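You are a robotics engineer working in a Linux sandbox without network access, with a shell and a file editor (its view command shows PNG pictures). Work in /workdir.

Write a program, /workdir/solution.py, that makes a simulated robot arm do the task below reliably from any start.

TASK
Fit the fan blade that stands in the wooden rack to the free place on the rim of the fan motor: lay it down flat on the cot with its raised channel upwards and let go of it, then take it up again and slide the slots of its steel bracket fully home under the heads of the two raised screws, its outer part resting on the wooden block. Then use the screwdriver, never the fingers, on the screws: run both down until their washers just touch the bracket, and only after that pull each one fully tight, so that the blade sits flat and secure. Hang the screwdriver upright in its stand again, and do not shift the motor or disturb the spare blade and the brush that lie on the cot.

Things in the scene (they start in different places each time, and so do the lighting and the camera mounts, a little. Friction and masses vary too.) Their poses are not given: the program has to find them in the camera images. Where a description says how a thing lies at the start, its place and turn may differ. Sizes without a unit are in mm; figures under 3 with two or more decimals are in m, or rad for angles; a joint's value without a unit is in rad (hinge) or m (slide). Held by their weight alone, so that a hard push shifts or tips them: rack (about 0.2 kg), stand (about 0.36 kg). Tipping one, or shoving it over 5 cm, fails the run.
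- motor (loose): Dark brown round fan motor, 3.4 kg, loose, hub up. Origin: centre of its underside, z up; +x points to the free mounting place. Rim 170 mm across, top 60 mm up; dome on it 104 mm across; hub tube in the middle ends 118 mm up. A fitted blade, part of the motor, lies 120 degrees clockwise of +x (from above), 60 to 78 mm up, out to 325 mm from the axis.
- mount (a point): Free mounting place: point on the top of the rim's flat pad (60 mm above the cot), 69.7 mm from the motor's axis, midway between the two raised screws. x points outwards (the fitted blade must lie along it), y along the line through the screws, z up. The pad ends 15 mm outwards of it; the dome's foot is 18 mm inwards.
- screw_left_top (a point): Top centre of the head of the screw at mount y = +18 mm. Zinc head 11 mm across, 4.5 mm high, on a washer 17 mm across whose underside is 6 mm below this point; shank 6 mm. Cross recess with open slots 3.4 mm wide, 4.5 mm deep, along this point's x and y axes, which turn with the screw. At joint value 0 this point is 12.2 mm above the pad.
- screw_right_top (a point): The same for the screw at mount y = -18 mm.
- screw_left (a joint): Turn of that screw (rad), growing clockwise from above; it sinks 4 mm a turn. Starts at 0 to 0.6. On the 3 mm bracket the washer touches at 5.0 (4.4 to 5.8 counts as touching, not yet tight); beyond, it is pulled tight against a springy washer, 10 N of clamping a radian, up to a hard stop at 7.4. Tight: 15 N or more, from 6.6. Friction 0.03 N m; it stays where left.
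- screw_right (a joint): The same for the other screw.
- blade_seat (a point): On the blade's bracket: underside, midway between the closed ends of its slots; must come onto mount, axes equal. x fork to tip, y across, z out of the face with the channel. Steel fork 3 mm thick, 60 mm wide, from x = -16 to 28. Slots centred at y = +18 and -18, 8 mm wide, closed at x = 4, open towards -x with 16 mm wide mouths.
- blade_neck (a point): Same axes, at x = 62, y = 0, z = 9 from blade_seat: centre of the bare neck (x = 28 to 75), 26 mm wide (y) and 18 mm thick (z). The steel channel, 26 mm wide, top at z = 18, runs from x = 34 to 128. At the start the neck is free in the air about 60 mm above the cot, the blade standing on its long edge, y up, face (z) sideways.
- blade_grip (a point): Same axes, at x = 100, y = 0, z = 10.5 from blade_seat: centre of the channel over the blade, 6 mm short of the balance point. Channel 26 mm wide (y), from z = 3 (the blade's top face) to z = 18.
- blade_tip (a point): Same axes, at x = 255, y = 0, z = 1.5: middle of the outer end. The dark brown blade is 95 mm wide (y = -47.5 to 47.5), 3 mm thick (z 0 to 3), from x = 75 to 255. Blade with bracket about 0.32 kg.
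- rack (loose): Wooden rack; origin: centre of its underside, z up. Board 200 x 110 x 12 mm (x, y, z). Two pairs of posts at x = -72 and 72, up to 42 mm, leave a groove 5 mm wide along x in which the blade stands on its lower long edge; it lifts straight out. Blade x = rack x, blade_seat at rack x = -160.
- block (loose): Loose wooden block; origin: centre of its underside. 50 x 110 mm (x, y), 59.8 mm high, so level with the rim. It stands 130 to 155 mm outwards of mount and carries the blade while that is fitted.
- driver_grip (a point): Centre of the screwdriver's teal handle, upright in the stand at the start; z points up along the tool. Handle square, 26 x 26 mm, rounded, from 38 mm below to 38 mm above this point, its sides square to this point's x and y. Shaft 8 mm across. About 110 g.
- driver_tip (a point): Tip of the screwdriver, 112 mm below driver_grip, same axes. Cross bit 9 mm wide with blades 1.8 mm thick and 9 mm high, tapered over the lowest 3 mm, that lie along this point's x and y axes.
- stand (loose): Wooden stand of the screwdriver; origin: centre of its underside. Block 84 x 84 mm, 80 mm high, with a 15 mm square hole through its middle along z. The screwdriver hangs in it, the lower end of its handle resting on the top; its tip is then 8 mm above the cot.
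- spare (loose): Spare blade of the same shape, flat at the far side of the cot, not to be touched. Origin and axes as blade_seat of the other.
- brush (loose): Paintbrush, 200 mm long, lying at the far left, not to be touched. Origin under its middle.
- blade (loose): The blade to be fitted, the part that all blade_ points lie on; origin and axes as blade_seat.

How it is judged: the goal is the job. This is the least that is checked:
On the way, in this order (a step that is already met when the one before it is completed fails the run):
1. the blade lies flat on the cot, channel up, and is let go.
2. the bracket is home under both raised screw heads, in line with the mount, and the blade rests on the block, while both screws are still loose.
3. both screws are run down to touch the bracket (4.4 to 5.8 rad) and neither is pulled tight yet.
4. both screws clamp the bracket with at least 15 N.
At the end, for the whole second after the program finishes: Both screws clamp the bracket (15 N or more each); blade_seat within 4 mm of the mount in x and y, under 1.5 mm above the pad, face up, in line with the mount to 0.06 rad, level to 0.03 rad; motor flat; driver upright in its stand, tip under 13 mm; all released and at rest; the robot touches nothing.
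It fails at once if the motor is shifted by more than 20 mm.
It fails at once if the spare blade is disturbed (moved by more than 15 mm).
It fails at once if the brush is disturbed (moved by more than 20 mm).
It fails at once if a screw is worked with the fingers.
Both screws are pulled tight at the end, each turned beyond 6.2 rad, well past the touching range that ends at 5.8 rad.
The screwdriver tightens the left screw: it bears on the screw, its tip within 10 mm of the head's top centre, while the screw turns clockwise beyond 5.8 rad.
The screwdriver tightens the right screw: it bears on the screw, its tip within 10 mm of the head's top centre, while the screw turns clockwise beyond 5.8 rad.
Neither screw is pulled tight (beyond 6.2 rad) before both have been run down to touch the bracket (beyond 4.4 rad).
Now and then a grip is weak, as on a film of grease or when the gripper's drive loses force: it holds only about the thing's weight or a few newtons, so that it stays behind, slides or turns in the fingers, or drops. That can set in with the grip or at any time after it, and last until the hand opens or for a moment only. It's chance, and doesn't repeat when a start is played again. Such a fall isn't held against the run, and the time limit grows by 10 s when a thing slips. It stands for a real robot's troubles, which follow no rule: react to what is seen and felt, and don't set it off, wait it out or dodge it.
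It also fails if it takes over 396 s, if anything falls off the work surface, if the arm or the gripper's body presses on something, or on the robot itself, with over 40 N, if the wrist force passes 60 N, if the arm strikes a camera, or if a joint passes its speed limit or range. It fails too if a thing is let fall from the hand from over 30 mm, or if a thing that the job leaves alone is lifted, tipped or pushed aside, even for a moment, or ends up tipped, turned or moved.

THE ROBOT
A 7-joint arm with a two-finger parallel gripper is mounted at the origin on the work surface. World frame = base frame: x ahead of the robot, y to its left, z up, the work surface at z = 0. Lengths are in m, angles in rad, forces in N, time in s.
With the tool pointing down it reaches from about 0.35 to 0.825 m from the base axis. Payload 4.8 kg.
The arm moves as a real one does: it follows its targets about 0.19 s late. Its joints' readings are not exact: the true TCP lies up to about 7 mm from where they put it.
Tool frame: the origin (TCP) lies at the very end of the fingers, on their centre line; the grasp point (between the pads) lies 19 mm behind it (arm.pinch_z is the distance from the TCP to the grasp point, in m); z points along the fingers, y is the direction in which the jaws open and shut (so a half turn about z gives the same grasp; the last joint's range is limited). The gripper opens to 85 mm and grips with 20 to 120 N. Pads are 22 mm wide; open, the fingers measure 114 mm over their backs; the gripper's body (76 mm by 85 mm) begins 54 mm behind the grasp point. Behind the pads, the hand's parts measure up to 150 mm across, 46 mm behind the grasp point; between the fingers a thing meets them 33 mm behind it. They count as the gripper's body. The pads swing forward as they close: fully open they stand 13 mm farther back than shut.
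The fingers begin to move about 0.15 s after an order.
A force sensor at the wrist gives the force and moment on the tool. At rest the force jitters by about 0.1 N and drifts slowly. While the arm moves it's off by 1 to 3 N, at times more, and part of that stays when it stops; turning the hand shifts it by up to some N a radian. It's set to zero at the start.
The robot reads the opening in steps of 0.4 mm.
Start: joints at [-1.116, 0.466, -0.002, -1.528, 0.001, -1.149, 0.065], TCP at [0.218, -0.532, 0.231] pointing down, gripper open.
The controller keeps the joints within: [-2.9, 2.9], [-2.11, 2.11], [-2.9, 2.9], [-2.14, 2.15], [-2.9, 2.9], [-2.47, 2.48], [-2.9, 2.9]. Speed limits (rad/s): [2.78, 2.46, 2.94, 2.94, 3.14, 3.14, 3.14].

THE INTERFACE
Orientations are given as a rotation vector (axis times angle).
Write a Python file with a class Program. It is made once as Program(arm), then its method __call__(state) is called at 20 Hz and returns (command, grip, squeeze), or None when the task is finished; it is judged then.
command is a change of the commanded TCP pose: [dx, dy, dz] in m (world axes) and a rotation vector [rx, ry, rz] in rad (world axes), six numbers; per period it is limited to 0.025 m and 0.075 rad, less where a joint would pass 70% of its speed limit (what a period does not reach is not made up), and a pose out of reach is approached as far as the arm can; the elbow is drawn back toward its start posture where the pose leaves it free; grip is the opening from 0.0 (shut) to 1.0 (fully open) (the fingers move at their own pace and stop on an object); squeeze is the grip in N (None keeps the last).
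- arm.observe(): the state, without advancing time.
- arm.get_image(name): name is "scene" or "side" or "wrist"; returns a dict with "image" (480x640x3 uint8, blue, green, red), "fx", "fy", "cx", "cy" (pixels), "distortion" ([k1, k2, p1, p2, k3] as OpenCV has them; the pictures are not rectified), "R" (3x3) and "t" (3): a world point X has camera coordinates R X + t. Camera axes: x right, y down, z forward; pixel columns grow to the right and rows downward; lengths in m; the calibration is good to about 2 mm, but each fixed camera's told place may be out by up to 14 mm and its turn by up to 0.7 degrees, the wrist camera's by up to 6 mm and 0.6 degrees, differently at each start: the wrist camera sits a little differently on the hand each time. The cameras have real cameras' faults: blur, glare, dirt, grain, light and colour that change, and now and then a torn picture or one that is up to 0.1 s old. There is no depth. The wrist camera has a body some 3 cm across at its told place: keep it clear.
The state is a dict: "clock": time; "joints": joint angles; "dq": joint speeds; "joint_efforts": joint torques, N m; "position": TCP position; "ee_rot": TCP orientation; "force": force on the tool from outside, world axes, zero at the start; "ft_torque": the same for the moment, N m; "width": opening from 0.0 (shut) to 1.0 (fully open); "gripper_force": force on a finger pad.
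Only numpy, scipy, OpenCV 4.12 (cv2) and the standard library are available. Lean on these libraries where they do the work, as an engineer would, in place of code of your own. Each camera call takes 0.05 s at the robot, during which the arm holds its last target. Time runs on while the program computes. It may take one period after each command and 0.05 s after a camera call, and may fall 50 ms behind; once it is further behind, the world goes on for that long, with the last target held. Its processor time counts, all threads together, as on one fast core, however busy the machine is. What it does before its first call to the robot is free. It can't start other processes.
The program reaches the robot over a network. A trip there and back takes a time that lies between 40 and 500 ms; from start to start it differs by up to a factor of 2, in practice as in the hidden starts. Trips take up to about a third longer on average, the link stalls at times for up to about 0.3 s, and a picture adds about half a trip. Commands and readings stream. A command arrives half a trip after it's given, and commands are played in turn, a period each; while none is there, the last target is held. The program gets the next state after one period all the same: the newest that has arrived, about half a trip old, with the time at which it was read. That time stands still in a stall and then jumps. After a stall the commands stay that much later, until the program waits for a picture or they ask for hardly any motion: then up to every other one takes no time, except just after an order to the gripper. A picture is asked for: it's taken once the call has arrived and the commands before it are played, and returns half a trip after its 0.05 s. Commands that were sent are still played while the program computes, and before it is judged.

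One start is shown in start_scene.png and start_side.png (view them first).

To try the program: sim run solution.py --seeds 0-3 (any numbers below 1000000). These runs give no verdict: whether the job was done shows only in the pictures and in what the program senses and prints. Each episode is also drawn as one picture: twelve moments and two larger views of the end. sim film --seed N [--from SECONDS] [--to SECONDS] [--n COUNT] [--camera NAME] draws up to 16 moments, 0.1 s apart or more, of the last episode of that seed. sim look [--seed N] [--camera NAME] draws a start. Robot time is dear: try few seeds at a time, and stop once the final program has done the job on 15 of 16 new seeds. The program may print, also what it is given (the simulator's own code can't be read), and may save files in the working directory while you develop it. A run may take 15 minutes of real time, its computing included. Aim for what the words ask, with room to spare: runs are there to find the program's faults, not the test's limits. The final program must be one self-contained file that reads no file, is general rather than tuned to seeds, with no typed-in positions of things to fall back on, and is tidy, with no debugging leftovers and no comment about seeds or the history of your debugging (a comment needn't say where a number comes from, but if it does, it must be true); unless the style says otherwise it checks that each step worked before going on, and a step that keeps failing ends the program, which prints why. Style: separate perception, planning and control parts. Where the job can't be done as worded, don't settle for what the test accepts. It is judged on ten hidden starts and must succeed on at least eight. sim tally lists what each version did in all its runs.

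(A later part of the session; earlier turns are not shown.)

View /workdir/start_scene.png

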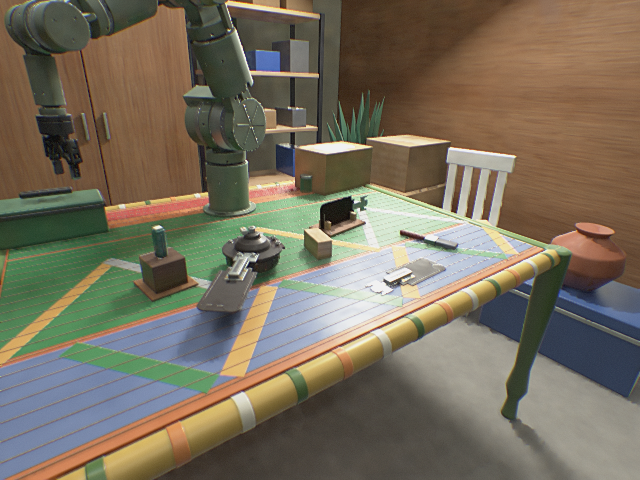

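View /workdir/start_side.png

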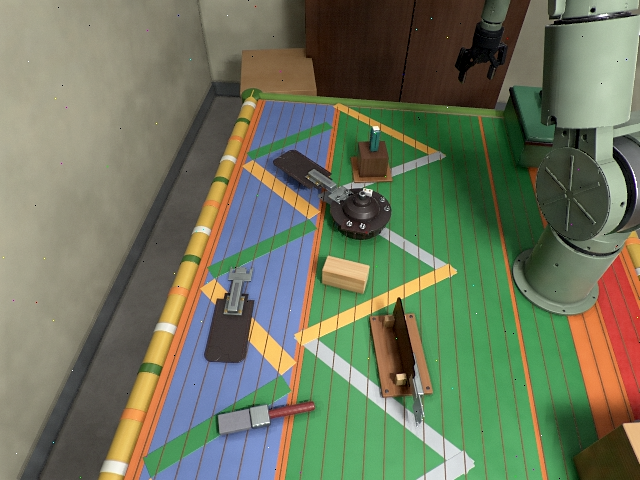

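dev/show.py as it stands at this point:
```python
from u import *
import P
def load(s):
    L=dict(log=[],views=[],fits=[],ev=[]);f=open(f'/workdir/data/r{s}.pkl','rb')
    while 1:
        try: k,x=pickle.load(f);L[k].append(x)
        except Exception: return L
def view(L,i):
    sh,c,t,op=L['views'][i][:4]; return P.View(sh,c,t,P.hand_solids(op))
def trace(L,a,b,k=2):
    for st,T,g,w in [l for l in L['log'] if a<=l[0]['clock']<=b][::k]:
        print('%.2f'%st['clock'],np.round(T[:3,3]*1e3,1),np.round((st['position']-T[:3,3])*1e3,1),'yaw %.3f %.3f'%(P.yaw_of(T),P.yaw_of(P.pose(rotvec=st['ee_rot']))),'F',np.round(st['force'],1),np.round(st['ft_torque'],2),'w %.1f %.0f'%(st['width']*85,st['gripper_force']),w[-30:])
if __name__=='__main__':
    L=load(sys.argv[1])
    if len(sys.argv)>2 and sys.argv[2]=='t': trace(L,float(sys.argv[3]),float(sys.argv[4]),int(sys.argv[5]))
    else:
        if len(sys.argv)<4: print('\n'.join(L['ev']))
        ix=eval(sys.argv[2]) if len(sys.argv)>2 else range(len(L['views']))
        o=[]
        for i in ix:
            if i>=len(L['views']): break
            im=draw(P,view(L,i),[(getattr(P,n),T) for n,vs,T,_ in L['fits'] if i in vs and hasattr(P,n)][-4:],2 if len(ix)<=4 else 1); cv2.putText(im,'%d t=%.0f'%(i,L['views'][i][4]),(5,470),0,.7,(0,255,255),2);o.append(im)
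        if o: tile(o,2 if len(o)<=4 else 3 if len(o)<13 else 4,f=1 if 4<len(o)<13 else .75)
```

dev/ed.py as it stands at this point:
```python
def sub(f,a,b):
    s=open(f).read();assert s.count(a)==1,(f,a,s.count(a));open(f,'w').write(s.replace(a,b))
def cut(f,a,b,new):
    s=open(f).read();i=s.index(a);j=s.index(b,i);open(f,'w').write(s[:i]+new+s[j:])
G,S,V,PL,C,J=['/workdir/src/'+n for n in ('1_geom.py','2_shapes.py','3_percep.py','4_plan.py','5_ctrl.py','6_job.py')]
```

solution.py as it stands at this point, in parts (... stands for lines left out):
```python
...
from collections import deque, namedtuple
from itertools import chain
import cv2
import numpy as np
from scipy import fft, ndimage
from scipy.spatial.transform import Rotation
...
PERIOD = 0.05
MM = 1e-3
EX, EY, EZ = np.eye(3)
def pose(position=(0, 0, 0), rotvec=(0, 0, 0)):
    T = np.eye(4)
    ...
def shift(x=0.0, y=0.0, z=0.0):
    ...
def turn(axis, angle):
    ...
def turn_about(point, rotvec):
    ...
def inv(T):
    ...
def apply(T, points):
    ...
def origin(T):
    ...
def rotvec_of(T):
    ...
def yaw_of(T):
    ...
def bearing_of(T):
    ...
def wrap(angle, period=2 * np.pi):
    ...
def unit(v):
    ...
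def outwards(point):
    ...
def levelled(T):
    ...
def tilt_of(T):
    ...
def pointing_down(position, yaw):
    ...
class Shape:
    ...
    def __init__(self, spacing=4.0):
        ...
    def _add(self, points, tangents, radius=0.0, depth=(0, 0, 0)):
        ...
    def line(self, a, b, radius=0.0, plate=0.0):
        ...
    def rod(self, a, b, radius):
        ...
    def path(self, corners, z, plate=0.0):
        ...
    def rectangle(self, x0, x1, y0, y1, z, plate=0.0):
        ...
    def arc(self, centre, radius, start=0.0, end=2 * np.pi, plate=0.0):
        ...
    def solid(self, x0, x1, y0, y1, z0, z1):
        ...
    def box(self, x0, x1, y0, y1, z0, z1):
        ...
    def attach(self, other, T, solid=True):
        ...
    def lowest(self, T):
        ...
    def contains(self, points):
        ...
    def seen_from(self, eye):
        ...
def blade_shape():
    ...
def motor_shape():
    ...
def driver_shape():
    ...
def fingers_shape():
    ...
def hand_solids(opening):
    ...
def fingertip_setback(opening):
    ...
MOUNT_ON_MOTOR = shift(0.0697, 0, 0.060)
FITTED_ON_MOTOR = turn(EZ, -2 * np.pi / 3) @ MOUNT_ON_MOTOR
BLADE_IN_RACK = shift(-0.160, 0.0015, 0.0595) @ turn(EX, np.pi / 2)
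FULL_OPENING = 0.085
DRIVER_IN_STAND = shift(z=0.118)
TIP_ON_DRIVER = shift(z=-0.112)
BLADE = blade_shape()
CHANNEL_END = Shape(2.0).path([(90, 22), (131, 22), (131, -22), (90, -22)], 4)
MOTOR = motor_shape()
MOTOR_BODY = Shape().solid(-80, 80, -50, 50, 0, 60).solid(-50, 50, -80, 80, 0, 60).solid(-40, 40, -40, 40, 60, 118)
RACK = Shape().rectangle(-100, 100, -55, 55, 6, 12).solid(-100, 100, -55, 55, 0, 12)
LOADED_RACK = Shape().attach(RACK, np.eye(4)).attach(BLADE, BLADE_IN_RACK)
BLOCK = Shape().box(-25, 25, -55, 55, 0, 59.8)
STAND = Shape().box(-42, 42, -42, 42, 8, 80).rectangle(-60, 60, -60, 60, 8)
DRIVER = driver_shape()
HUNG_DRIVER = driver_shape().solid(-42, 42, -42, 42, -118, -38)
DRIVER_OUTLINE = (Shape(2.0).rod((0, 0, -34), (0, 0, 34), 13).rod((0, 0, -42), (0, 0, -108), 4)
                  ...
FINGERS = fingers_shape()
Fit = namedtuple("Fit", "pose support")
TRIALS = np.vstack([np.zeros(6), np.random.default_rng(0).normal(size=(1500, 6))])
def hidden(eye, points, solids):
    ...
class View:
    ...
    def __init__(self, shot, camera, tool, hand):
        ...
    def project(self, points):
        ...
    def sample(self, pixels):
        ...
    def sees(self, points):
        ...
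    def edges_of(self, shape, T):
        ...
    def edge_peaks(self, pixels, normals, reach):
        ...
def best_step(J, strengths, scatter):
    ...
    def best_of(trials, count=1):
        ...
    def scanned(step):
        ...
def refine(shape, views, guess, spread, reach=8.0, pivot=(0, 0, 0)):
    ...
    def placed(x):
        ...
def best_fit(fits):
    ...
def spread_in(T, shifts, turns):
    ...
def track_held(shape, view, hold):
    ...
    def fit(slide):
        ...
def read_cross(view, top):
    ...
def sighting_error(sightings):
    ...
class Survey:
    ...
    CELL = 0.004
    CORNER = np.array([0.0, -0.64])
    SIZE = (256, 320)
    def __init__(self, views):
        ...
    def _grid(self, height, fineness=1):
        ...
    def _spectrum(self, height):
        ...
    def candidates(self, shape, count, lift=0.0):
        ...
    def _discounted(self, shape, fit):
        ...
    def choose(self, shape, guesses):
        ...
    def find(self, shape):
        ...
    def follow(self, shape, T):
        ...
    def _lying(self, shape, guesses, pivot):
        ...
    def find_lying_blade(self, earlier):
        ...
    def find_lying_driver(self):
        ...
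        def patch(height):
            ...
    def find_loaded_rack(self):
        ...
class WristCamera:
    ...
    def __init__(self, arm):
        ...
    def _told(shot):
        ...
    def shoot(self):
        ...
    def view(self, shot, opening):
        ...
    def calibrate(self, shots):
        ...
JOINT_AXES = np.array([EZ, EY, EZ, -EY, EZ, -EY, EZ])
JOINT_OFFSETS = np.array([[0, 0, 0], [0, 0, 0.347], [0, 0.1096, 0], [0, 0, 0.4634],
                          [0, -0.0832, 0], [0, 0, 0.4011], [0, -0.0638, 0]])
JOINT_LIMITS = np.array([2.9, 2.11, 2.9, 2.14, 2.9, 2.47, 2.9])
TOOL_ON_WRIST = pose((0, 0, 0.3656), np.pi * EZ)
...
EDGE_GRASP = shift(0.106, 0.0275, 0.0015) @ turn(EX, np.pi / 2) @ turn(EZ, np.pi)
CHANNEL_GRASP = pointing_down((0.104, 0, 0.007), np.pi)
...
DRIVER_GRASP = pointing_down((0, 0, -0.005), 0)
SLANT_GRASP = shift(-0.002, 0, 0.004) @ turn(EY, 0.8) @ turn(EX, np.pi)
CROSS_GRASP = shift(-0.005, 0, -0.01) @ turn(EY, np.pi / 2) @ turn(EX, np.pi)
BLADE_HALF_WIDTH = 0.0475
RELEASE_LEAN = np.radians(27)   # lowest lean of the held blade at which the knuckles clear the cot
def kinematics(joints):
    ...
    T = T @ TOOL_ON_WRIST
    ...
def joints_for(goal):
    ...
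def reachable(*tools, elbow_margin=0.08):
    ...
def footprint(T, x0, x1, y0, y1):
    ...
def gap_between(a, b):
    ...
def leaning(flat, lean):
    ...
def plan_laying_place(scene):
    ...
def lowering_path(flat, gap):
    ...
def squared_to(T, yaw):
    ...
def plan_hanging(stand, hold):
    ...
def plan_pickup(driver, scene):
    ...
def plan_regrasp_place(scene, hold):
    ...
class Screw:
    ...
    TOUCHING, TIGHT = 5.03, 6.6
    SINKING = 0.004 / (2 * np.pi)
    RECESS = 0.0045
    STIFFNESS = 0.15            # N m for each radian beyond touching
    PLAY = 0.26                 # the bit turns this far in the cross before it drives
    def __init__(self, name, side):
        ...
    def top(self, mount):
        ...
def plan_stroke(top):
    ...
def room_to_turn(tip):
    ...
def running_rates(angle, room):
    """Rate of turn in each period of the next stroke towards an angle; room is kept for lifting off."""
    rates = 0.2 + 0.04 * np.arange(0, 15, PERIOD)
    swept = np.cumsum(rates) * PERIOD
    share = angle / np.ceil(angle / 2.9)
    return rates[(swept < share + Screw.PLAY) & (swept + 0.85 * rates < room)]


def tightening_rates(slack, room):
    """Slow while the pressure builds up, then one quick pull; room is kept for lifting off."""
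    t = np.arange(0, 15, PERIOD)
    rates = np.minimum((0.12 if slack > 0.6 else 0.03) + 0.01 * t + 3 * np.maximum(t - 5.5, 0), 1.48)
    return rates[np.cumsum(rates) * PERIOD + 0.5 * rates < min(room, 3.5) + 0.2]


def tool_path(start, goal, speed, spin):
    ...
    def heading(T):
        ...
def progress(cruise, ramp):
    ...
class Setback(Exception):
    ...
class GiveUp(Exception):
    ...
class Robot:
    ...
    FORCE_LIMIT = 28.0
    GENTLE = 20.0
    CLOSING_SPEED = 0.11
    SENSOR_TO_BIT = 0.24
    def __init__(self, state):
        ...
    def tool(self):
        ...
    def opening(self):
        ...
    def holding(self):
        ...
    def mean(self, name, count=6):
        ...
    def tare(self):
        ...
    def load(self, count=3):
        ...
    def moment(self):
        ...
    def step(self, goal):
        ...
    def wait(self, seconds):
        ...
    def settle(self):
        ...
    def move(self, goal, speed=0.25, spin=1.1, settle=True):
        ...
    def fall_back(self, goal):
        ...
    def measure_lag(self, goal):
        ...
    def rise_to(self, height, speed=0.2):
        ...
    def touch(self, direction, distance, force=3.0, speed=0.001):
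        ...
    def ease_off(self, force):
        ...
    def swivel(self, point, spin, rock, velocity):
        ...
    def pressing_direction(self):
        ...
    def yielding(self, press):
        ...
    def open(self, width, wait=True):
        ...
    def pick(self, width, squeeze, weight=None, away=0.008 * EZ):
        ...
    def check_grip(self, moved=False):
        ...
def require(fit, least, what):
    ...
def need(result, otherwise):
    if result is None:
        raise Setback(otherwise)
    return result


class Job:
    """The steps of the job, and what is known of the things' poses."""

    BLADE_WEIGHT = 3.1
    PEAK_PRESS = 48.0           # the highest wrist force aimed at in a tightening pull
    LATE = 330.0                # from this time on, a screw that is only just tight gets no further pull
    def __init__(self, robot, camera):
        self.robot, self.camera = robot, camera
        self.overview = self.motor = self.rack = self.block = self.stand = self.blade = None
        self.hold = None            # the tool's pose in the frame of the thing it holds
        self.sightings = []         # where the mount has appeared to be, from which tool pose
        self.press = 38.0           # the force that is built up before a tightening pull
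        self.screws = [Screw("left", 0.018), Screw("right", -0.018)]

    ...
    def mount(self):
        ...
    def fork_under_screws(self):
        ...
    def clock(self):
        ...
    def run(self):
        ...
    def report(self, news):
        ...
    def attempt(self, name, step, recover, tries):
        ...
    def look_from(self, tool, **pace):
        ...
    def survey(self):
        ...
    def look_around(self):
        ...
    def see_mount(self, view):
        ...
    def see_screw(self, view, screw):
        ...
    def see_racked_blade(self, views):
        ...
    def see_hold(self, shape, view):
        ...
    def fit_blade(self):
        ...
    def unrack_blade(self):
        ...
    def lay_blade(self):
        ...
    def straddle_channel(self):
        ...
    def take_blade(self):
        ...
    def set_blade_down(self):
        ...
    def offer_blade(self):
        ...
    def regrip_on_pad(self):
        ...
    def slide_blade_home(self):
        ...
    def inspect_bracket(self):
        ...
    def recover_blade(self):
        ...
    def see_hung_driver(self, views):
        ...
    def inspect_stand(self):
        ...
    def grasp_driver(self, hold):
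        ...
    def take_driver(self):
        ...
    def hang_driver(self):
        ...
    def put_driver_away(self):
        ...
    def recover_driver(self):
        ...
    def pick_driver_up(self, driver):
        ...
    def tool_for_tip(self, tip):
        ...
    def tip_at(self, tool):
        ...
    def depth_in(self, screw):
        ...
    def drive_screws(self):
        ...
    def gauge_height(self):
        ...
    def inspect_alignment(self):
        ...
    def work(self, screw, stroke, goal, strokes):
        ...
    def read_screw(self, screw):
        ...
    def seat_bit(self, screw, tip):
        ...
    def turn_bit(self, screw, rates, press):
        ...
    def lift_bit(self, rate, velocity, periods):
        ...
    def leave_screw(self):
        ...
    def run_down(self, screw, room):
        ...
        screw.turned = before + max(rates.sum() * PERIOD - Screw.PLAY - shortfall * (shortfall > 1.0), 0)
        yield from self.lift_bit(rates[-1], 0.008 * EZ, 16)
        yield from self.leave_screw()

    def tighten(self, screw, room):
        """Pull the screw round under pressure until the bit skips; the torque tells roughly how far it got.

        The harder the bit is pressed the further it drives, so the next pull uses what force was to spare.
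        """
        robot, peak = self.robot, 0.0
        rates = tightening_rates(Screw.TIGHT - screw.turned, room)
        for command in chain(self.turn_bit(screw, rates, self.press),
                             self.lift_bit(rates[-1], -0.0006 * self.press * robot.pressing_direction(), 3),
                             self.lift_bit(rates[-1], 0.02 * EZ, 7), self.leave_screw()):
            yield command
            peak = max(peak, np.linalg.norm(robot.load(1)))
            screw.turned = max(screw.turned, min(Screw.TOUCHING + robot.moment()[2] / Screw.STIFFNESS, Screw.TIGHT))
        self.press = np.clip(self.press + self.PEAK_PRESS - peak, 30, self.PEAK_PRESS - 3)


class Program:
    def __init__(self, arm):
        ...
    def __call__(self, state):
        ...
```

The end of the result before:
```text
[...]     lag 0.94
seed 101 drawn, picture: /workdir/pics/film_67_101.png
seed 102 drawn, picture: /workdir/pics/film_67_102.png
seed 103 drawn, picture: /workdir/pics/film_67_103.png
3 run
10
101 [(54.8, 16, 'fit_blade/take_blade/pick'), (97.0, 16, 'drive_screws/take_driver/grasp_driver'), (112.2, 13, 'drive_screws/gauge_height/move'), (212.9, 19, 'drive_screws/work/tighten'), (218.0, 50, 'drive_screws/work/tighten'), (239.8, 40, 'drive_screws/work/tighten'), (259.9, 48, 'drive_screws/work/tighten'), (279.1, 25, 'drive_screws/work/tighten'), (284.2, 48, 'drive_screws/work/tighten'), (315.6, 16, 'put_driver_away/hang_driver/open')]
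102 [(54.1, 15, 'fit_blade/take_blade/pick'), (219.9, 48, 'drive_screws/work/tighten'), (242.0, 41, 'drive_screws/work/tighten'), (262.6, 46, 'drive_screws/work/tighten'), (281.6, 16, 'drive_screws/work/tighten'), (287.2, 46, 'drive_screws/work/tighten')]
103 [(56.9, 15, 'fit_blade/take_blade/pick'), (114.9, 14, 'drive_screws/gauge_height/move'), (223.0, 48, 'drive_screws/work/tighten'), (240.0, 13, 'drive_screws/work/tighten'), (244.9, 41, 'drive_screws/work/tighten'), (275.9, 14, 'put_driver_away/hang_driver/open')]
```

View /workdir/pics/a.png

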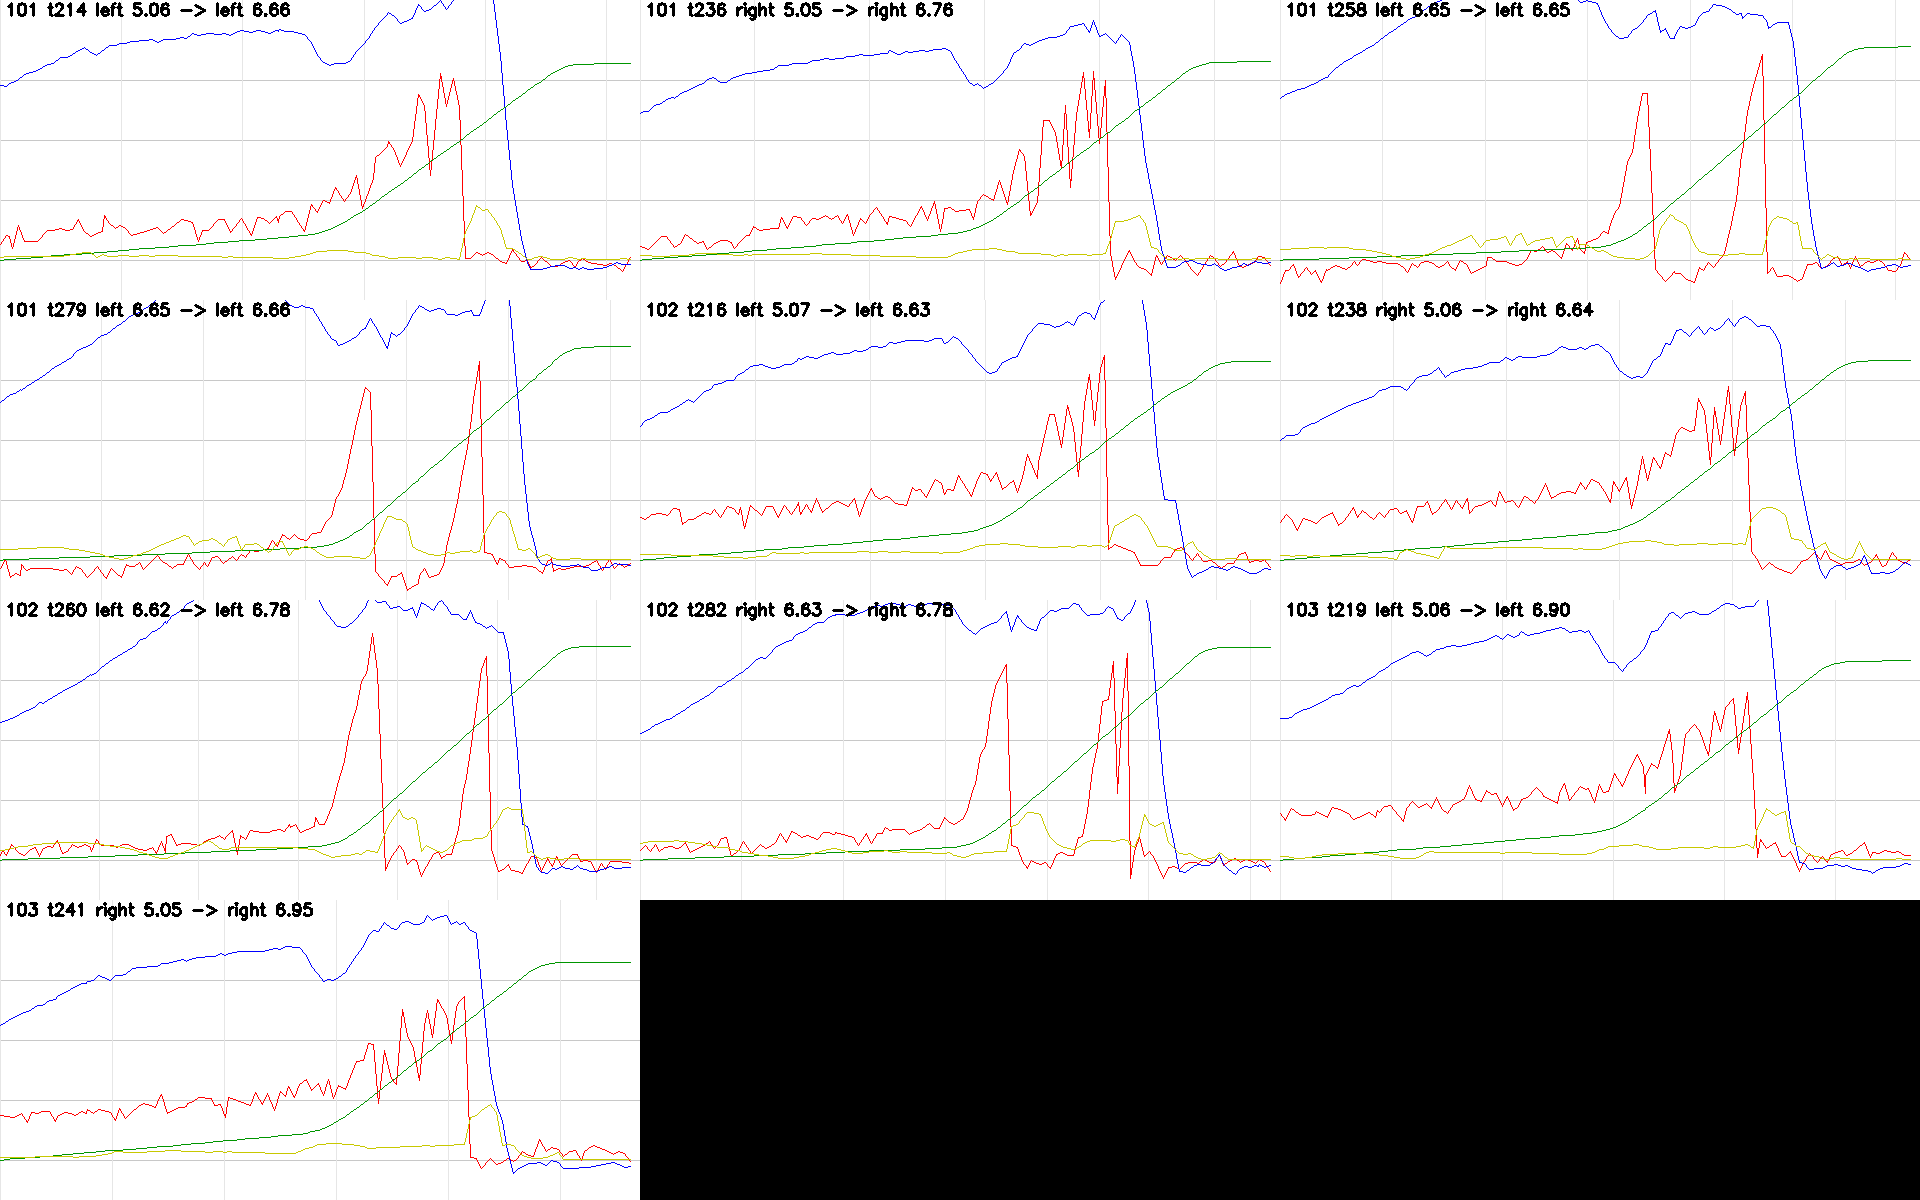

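```bash
cd /workdir/dev && cat > tg3.py <<'E'
from show import *
for s in sys.argv[1:]:
    L=load(s); G=L['log']
    for e in [i for i in range(1,len(G)) if 'tighten' in G[i-1][3] and 'tighten' not in G[i][3]]:
        R=G[e-42:e-8]; z0=R[0]; aw=P.outwards(z0[1][:3,3])
        print('==',s,'t %.1f'%z0[0]['clock'],'r %.2f'%np.hypot(*z0[1][:2,3]))
        f=lambda n,g,fm='%4.0f': print('%4s'%n,' '.join(fm%g(l) for l in R))
        f('t',lambda l:(l[0]['clock']-z0[0]['clock'])*100);f('Mz',lambda l:l[0]['ft_torque'][2]*100);f('Fz',lambda l:l[0]['force'][2]);f('cz',lambda l:(l[1][2,3]-z0[1][2,3])*1e3,'%4.1f');f('z',lambda l:(l[0]['position'][2]-z0[0]['position'][2])*1e3,'%4.1f');f('r',lambda l:(l[0]['position']-z0[0]['position'])@aw*1e3,'%4.1f')
        for j in (1,3,5): f('q%d'%j,lambda l:(l[0]['joints'][j]-z0[0]['joints'][j])*1e4)
E
python3 tg3.py 101 103 | cut -c1-180; for s in 101 102 103; do python3 show.py $s 'range(0)' | grep -E "END|SEATED" | tail -8| cut -c1-150; echo; done
```

```text
== 101 t 216.6 r 0.51
   t    0    5   10   15   20   28   32   38   42   47   51   53   57   62   63   68   73   83   88   93   98  107  112  117  122  127  131  136  141  145  150  156  161  166
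  Mz    9    8   10    9   12   10   11   14    9   11   14   17   18   19   20   18   16   20   28   26   14   31   26   30   25    0    0    1    1    1    1   -0   -1    2
  Fz   36   34   33   32   33   33   33   35   36   37   38   39   40   41   41   41   39   40   43   41   42   43   42   43   44   46   48   49   49   48   44   34   22   13
  cz  0.0 -0.0 -0.1 -0.2 -0.2 -0.3 -0.3 -0.4 -0.5 -0.5 -0.5 -0.5 -0.5 -0.5 -0.5 -0.5 -0.4  0.7  1.8  3.0  4.0  5.0  6.0  7.0  8.0  9.0 10.0 10.0 10.3 10.9 12.0 13.8 16.0 18.6
   z  0.0  0.0  0.0  0.0  0.0 -0.0 -0.0 -0.1 -0.1 -0.2 -0.2 -0.3 -0.3 -0.4 -0.4 -0.4 -0.5 -0.5 -0.6 -0.6 -0.6 -0.7 -0.8 -0.8 -0.8 -0.9 -1.0 -1.0 -1.1 -1.1 -1.0 -0.9 -0.6 -0.2
   r  0.0 -0.0 -0.1 -0.1 -0.1 -0.1 -0.1 -0.0 -0.0  0.0  0.0  0.0  0.1  0.0  0.0  0.0 -0.0 -0.1 -0.2 -0.2 -0.3 -0.5 -0.6 -0.7 -0.8 -1.3 -1.7 -2.1 -2.5 -2.6 -2.6 -2.6 -2.1 -1.6
  q1    0    8   21   38   61  106  142  183  220  266  305  321  368  415  422  469  514  604  649  693  738  812  856  900  944  987 1023 1065 1108 1143 1186 1238 1285 1334
  q3    0    9   21   39   61  104  138  176  209  250  284  297  337  376  382  419  455  523  555  587  617  666  694  722  749  774  793  816  838  858  882  918  959 1007
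  q5    0   -3   -8  -13  -21  -34  -45  -57  -67  -80  -91  -96 -109 -122 -125 -137 -150 -175 -187 -199 -211 -231 -242 -254 -267 -289 -305 -324 -340 -350 -364 -390 -417 -454
== 101 t 238.6 r 0.55
   t    0   12   15   15   19   24   32   38   45   50   55   60   65   71   76   82   87   92   95  100  105  111  116  120  125  130  134  139  144  151  156  160  165  170
  Mz    8    8    7    7   10   11   10   13    9   15   18   17    7   10   23   23   21   15   26   12   24   31   20   31   19   30    1   -3   -1    2   -0   -1   -2   -3
  Fz   33   30   29   29   29   29   30   31   32   34   35   36   36   36   37   37   37   37   38   39   39   39   38   40   37   38   37   36   38   36   32   25   17   11
  cz  0.0 -0.1 -0.1 -0.2 -0.2 -0.3 -0.4 -0.4 -0.5 -0.5 -0.5 -0.5 -0.5 -0.5 -0.5 -0.5 -0.5  0.6  1.6  2.7  3.7  4.7  5.7  6.7  7.7  8.7  9.7  9.7 10.0 10.6 11.8 13.5 15.7 18.3
   z  0.0  0.0  0.0  0.0  0.0  0.0 -0.0 -0.1 -0.1 -0.2 -0.3 -0.3 -0.4 -0.5 -0.5 -0.6 -0.6 -0.6 -0.6 -0.7 -0.7 -0.8 -0.8 -0.8 -0.9 -0.9 -1.0 -1.0 -1.0 -1.0 -0.9 -0.8 -0.5 -0.3
   r  0.0 -0.1 -0.1 -0.1 -0.1 -0.1 -0.1 -0.1 -0.0  0.0  0.0  0.1  0.1  0.0  0.0 -0.1 -0.1 -0.2 -0.2 -0.3 -0.4 -0.5 -0.5 -0.6 -0.7 -0.9 -1.0 -1.5 -1.6 -1.8 -1.8 -1.8 -1.6 -1.4
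  q1    0   19   29   29   44   68  119  156  218  263  309  355  400  452  497  547  590  633  661  703  745  794  836  870  911  952  986 1026 1066 1120 1160 1195 1238 1284
  q3    0   21   32   32   48   72  123  160  220  262  304  345  384  429  465  506  539  572  593  624  654  688  716  738  765  790  811  833  855  885  911  939  980 1026
  q5    0   -8  -12  -12  -17  -25  -41  -53  -71  -85  -98 -112 -125 -141 -154 -168 -181 -193 -201 -213 -224 -238 -249 -259 -270 -283 -294 -311 -321 -336 -352 -373 -406 -451
== 101 t 261.0 r 0.51
   t    0    5   10   15   22   27   32   38   42   43   47   52   61   66   68   69   74   79   90   97  102  107  107  112  118  127  132  132  137  142  152  157  161  166
  Mz   18   24   28   28   -2   -3   -4   -3   -2   -2   -2   -3   -4   -1   -2   -2   -0   -1    1    6   10   18   18   25   28   34   -2   -2   -1   -3   -3   -3   -4   -3
  Fz   38   39   40   41   42   38   39   37   37   38   39   39   39   41   41   41   41   43   42   42   41   41   40   41   41   41   40   39   39   40   40   36   30   21
  cz  0.0 -0.0 -0.0 -0.0 -0.0 -0.0 -0.0 -0.0 -0.1 -0.1 -0.1 -0.1 -0.1 -0.1 -0.1 -0.1 -0.1  1.2  2.4  3.7  4.7  5.7  6.7  7.7  8.7  9.7 10.7 10.7 11.0 11.6 12.8 14.5 16.7 19.3
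   z  0.0  0.0 -0.0 -0.1 -0.1 -0.1 -0.1 -0.1 -0.1 -0.2 -0.2 -0.2 -0.2 -0.3 -0.3 -0.3 -0.3 -0.3 -0.4 -0.4 -0.4 -0.4 -0.4 -0.4 -0.4 -0.4 -0.5 -0.5 -0.5 -0.5 -0.6 -0.5 -0.4 -0.2
   r  0.0  0.0  0.1  0.1  0.2  0.6  0.9  1.2  1.3  1.3  1.2  1.1  0.6  0.2  0.2  0.1 -0.1 -0.3 -0.4 -0.5 -0.5 -0.6 -0.6 -0.7 -0.8 -0.9 -1.1 -1.2 -1.5 -1.6 -1.7 -1.7 -1.6 -1.7
  q1    0   34   73  116  184  232  279  326  365  372  418  463  538  582  597  612  656  701  797  856  901  945  952  996 1041 1122 1167 1174 1211 1256 1352 1396 1426 1473
  q3    0   35   73  114  178  221  264  307  341  348  387  424  482  514  525  535  567  599  666  706  735  764  768  796  823  872  897  901  920  942  994 1020 1041 1080
  q5    0   -9  -20  -31  -48  -50  -57  -64  -74  -77  -91 -106 -136 -153 -158 -163 -176 -190 -217 -232 -245 -258 -260 -274 -287 -313 -329 -332 -345 -358 -386 -403 -419 -462
== 101 t 282.8 r 0.51
   t    0    3    3    8   13   25   29   34   39   45   50   55   57   62   67   75   80   84   89   94   98  103  107  110  115  120  128  133  135  140  145  154  160  165
  Mz   27   29   29   28   -2   -4   -3   -3   -2   -5   -4   -4   -3   -1   -3   -2   -1    3    6   10   15   19   24   27   33    1    1   -1    0   -0   -1   -1   -1   -1
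  Fz   38   39   39   40   39   35   38   37   38   39   41   42   42   42   41   42   42   41   41   41   41   41   42   41   41   43   46   48   48   46   45   26   13    6
  cz  0.0 -0.0 -0.0 -0.0 -0.0 -0.0 -0.0 -0.1 -0.1 -0.1 -0.1 -0.1 -0.1 -0.1 -0.1 -0.1 -0.1  1.2  2.4  3.7  4.7  5.7  6.7  7.7  8.7  9.7 10.7 10.7 11.0 11.6 12.8 14.5 16.7 19.3
   z  0.0 -0.0 -0.0 -0.1 -0.1 -0.1 -0.1 -0.1 -0.2 -0.2 -0.2 -0.3 -0.3 -0.3 -0.3 -0.3 -0.4 -0.4 -0.4 -0.4 -0.4 -0.4 -0.4 -0.4 -0.5 -0.5 -0.6 -0.7 -0.7 -0.7 -0.7 -0.4  0.0  0.4
   r  0.0  0.0  0.0  0.1  0.1  1.1  1.2  1.2  1.1  1.0  0.6  0.2  0.1 -0.1 -0.2 -0.4 -0.5 -0.5 -0.6 -0.6 -0.7 -0.8 -0.9 -0.9 -1.0 -1.2 -2.1 -2.6 -2.6 -2.8 -2.9 -2.7 -2.0 -1.5
  q1    0   28   28   72  119  229  267  314  359  411  456  500  515  559  604  677  722  759  803  847  884  928  965  988 1032 1076 1149 1193 1207 1251 1294 1377 1435 1487
  q3    0   27   27   69  112  212  247  287  325  368  402  434  444  476  508  560  590  615  644  672  696  723  746  759  785  811  849  871  879  901  924  982 1036 1087
  q5    0   -7   -7  -19  -30  -39  -48  -61  -75  -91 -111 -130 -134 -146 -159 -180 -193 -202 -214 -227 -237 -250 -261 -268 -282 -300 -339 -359 -364 -378 -392 -436 -478 -524
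== 103 t 221.6 r 0.52
   t    0    3    8   13   21   26   34   39   41   42   47   52   62   66   67   72   78   85   90   98  103  104  108  113  120  125  133  138  142  145  150  158  163  167
  Mz   13   11   11   14   12   15   18   15   11   14   16   15   22   18   11   14   21   23   22   17   25   24   21   25   27   18   28   13    0    3    2    3    1    1
  Fz   35   34   33   33   31   33   34   35   36   36   38   38   41   41   41   40   41   41   41   41   42   42   42   43   43   42   42   42   43   48   47   29   19   13
  cz  0.0 -0.1 -0.1 -0.2 -0.2 -0.3 -0.3 -0.4 -0.5 -0.5 -0.5 -0.5 -0.4 -0.4 -0.4 -0.4  0.7  1.9  3.0  4.0  5.0  6.0  7.0  8.0  9.0 10.0 10.1 10.2 10.7 11.7 13.1 15.0 17.4 20.0
   z  0.0 -0.0  0.0  0.0  0.0 -0.0 -0.1 -0.1 -0.1 -0.1 -0.2 -0.3 -0.4 -0.4 -0.4 -0.5 -0.5 -0.6 -0.6 -0.7 -0.7 -0.7 -0.7 -0.8 -0.8 -0.9 -0.9 -0.9 -1.0 -1.1 -1.1 -0.9 -0.6 -0.3
   r  0.0 -0.0 -0.0 -0.1 -0.1 -0.1 -0.0 -0.0  0.0  0.0  0.0  0.1  0.1  0.0  0.0 -0.0 -0.1 -0.2 -0.3 -0.4 -0.6 -0.5 -0.6 -0.7 -0.9 -1.0 -1.2 -1.4 -1.8 -2.3 -2.8 -3.2 -3.0 -2.7
  q1    0    5   16   32   66   95  155  196  211  219  264  311  412  442  457  502  547  613  657  730  774  781  817  860  917  960 1031 1073 1101 1129 1170 1242 1289 1331
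  q3    0    5   17   33   67   95  153  192  205  212  253  294  379  404  416  452  487  536  568  620  649  654  678  705  741  767  809  833  848  863  885  936  979 1018
  q5    0   -2   -6  -12  -22  -31  -49  -61  -65  -67  -81  -94 -122 -131 -135 -148 -160 -179 -191 -211 -224 -225 -235 -247 -263 -276 -297 -310 -327 -345 -368 -416 -453 -486
== 103 t 243.9 r 0.56
   t    0    6   11   15   19   24   30   35   40   46   51   55   60   65   71   76   81   86   91   96  101  103  107  112  120  125  129  132  137  142  147  152  160  165
  Mz   12   13   11   13   10   12   12   14   16   17   19   19    9   18   14   13   25   21   19   13   22   25   20   27   24   19   25   26   27    0    0   -1    0   -1
  Fz   32   31   30   30   30   30   31   33   34   36   37   38   38   40   39   38   40   40   39   39   40   41   40   40   41   39   40   39   40   38   38   29   15    9
  cz  0.0 -0.1 -0.1 -0.2 -0.2 -0.3 -0.4 -0.4 -0.5 -0.5 -0.5 -0.5 -0.5 -0.5 -0.5 -0.5 -0.5  0.6  1.7  2.8  3.8  4.8  5.8  6.8  7.8  8.8  9.8  9.9 10.1 10.7 11.9 13.6 15.8 18.4
   z  0.0  0.0  0.0  0.0 -0.0 -0.0 -0.1 -0.1 -0.2 -0.2 -0.3 -0.3 -0.4 -0.5 -0.5 -0.5 -0.6 -0.6 -0.7 -0.7 -0.7 -0.8 -0.8 -0.8 -0.9 -0.9 -0.9 -0.9 -1.0 -1.0 -1.0 -0.9 -0.6 -0.3
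   r  0.0 -0.0 -0.0 -0.1 -0.1 -0.0 -0.0  0.0  0.0  0.1  0.1  0.1  0.1  0.0 -0.0 -0.1 -0.2 -0.3 -0.3 -0.5 -0.5 -0.6 -0.7 -0.8 -1.0 -1.1 -1.2 -1.3 -1.5 -1.8 -2.2 -2.4 -2.2 -1.9
  q1    0   13   29   47   68   98  139  179  222  274  319  356  400  444  494  537  579  620  662  703  744  765  798  838  898  938  971  990 1029 1068 1107 1147 1220 1265
  q3    0   14   32   50   72  103  145  184  226  275  316  350  388  426  468  502  535  567  598  628  657  672  695  722  761  786  806  819  842  864  885  912  979 1026
  q5    0   -5  -10  -16  -23  -33  -45  -57  -70  -86  -99 -110 -123 -136 -151 -163 -175 -187 -199 -210 -222 -228 -237 -249 -266 -278 -288 -295 -308 -325 -341 -362 -419 -459
210.3 SEATED [-0.04 -0.38  0.11] e [0.17 0.08 0.  ]
217.4 END swept 2.94 turned 6.47 depth 5.92 Fz 41 peak 0.216 lat 3.7
232.3 SEATED [-0.21  0.08  0.42] e [0.17 0.09 0.  ]
239.5 END swept 2.94 turned 6.60 depth 5.87 Fz 38 peak 0.252 lat 3.5
254.3 SEATED [ 0.2  -0.2  -0.07] e [0.17 0.11 0.  ]
261.8 END swept 2.92 turned 6.65 depth 5.96 Fz 43 peak 0.295 lat 7.2
276.1 SEATED [ 0.29 -0.24  0.  ] e [0.15 0.12 0.  ]
283.7 END swept 2.92 turned 6.65 depth 6.01 Fz 42 peak 0.307 lat 7.0

212.4 SEATED [-0.15  0.02  0.  ] e [0.26 0.62 0.  ]
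219.5 END swept 2.94 turned 6.54 depth 5.97 Fz 41 peak 0.226 lat 3.8
234.5 SEATED [-0.28  0.01 -0.17] e [0.25 0.61 0.  ]
241.7 END swept 2.94 turned 6.60 depth 5.95 Fz 40 peak 0.241 lat 3.1
256.7 SEATED [-0.18  0.24 -0.02] e [0.25 0.61 0.  ]
264.2 END swept 2.92 turned 6.62 depth 6.12 Fz 43 peak 0.337 lat 7.5
279.1 SEATED [0.08 0.11 0.26] e [0.24 0.61 0.  ]
286.6 END swept 2.92 turned 6.63 depth 6.14 Fz 44 peak 0.290 lat 7.8

168.4 SEATED [-0.17 -0.14 -0.12] e [0.34 0.03 0.  ]
176.2 END swept 2.79 turned 2.16 depth 5.02 Fz 3 peak 0.038 lat 3.3
189.1 SEATED [-0.23  0.31  0.41] e [0.35 0.07 0.  ]
197.0 END swept 2.82 turned 4.74 depth 4.97 Fz 2 peak 0.039 lat 5.3
215.3 SEATED [-0.23 -0.34  0.04] e [0.36 0.05 0.  ]
222.4 END swept 2.94 turned 6.05 depth 6.28 Fz 42 peak 0.153 lat 3.5
237.6 SEATED [ 0.02 -0.25 -0.13] e [0.39 0.02 0.  ]
244.8 END swept 2.94 turned 6.15 depth 6.31 Fz 40 peak 0.168 lat 3.3
```

```bash
cd /workdir && cat > /tmp/e.py <<'E'
import sys; sys.path.insert(0,'dev')
from ed import *
sub(J,'''    PEAK_PRESS = 48.0           # the highest wrist force aimed at in a tightening pull
''','')
sub(J,'''        self.press = 38.0           # the force that is built up before a tightening pull
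''','')
cut(J,'''        The harder the bit is pressed''','''class Program''','''        The harder the bit is pressed the further it drives. A long pull adds some force of its own.
        """
        robot, long_pull = self.robot, screw.turned < 6.0
        rates, press = tightening_rates(long_pull, room), 38 if long_pull else 44
        for command in chain(self.turn_bit(screw, rates, press),
                             self.lift_bit(rates[-1], -0.0006 * press * robot.pressing_direction(), 3),
                             self.lift_bit(rates[-1], 0.02 * EZ, 7), self.leave_screw()):
            yield command
            screw.turned = max(screw.turned, min(Screw.TOUCHING + robot.moment()[2] / Screw.STIFFNESS, Screw.TIGHT))


''')
sub(PL,'def tightening_rates(slack, room)','def tightening_rates(long_pull, room)')
sub(PL,'0.12 if slack > 0.6 else','0.12 if long_pull else')
E
python3 /tmp/e.py; cat src/[1-9]*.py > solution.py; cp solution.py dev/P.py; grep -n "self.press\b\|PEAK" solution.py; sim run solution.py --seeds 200-205 2>&1 | tee -a dev/val.txt | grep -v "printed:" | sed 's/(forces smoothed.*limit)//'
```

```text
seed 200: ran (270.66 s, 5.65 s of it while the program computed)
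  peaks : {'wrist_N': 45.29, 'joint_speed': 0.45}
    193 s, blade seated to 1.8 mm and 0.001 rad, left screw at 5.06 rad, right screw at 5.07 rad
    240 s, blade seated to 1.8 mm and 0.000 rad, left screw at 6.69 rad, right screw at 6.70 rad
    268 s, done, screwdriver in its stand, left screw at 6.69 rad, right screw at 6.70 rad
seed 201: ran (274.8 s, 5.85 s of it while the program computed)
  peaks : {'wrist_N': 40.87, 'joint_speed': 0.46}
    196 s, blade seated to 2.5 mm and 0.001 rad, left screw at 5.05 rad, right screw at 5.05 rad
    243 s, blade seated to 2.3 mm and 0.002 rad, left screw at 6.71 rad, right screw at 6.79 rad
    273 s, done, screwdriver in its stand, left screw at 6.71 rad, right screw at 6.79 rad
seed 202: ran (296.17 s, 8.08 s of it while the program computed)
  peaks : {'wrist_N': 48.93, 'joint_speed': 0.46}
    54 s, fitting the blade: it slides in the fingers
    217 s, blade seated to 1.3 mm and 0.001 rad, left screw at 5.05 rad, right screw at 5.05 rad
    264 s, blade seated to 1.4 mm and 0.003 rad, left screw at 6.78 rad, right screw at 6.93 rad
    294 s, done, screwdriver in its stand, left screw at 6.78 rad, right screw at 6.93 rad
seed 203: ran (275.47 s, 5.62 s of it while the program computed)
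  peaks : {'wrist_N': 42.38, 'joint_speed': 0.45}
    199 s, blade seated to 1.3 mm and 0.005 rad, left screw at 5.05 rad, right screw at 5.06 rad
    246 s, blade seated to 1.5 mm and 0.005 rad, left screw at 6.82 rad, right screw at 6.79 rad
    273 s, done, screwdriver in its stand, left screw at 6.82 rad, right screw at 6.79 rad
seed 204: ran (278.26 s, 5.73 s of it while the program computed)
  peaks : {'wrist_N': 42.17, 'joint_speed': 0.48}
    197 s, blade seated to 2.0 mm and 0.000 rad, left screw at 5.04 rad, right screw at 5.05 rad
    246 s, blade seated to 2.1 mm and 0.001 rad, left screw at 6.69 rad, right screw at 6.70 rad
    276 s, done, screwdriver in its stand, left screw at 6.69 rad, right screw at 6.70 rad
seed 205: ran (297.6 s, 7.63 s of it while the program computed)
  peaks : {'wrist_N': 39.83, 'joint_speed': 0.45}
    54 s, fitting the blade: the fingers closed to 0 mm, not 26 mm
    217 s, blade seated to 2.1 mm and 0.002 rad, left screw at 5.06 rad, right screw at 5.05 rad
    266 s, blade seated to 2.1 mm and 0.002 rad, left screw at 6.94 rad, right screw at 6.76 rad
    295 s, done, screwdriver in its stand, left screw at 6.94 rad, right screw at 6.76 rad
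seed 200 drawn, picture: /workdir/pics/film_73_200.png
seed 201 drawn, picture: /workdir/pics/film_73_201.png
seed 202 drawn, picture: /workdir/pics/film_73_202.png
seed 203 drawn, picture: /workdir/pics/film_73_203.png
seed 204 drawn, picture: /workdir/pics/film_73_204.png
seed 205 drawn, picture: /workdir/pics/film_73_205.png
6 run
```

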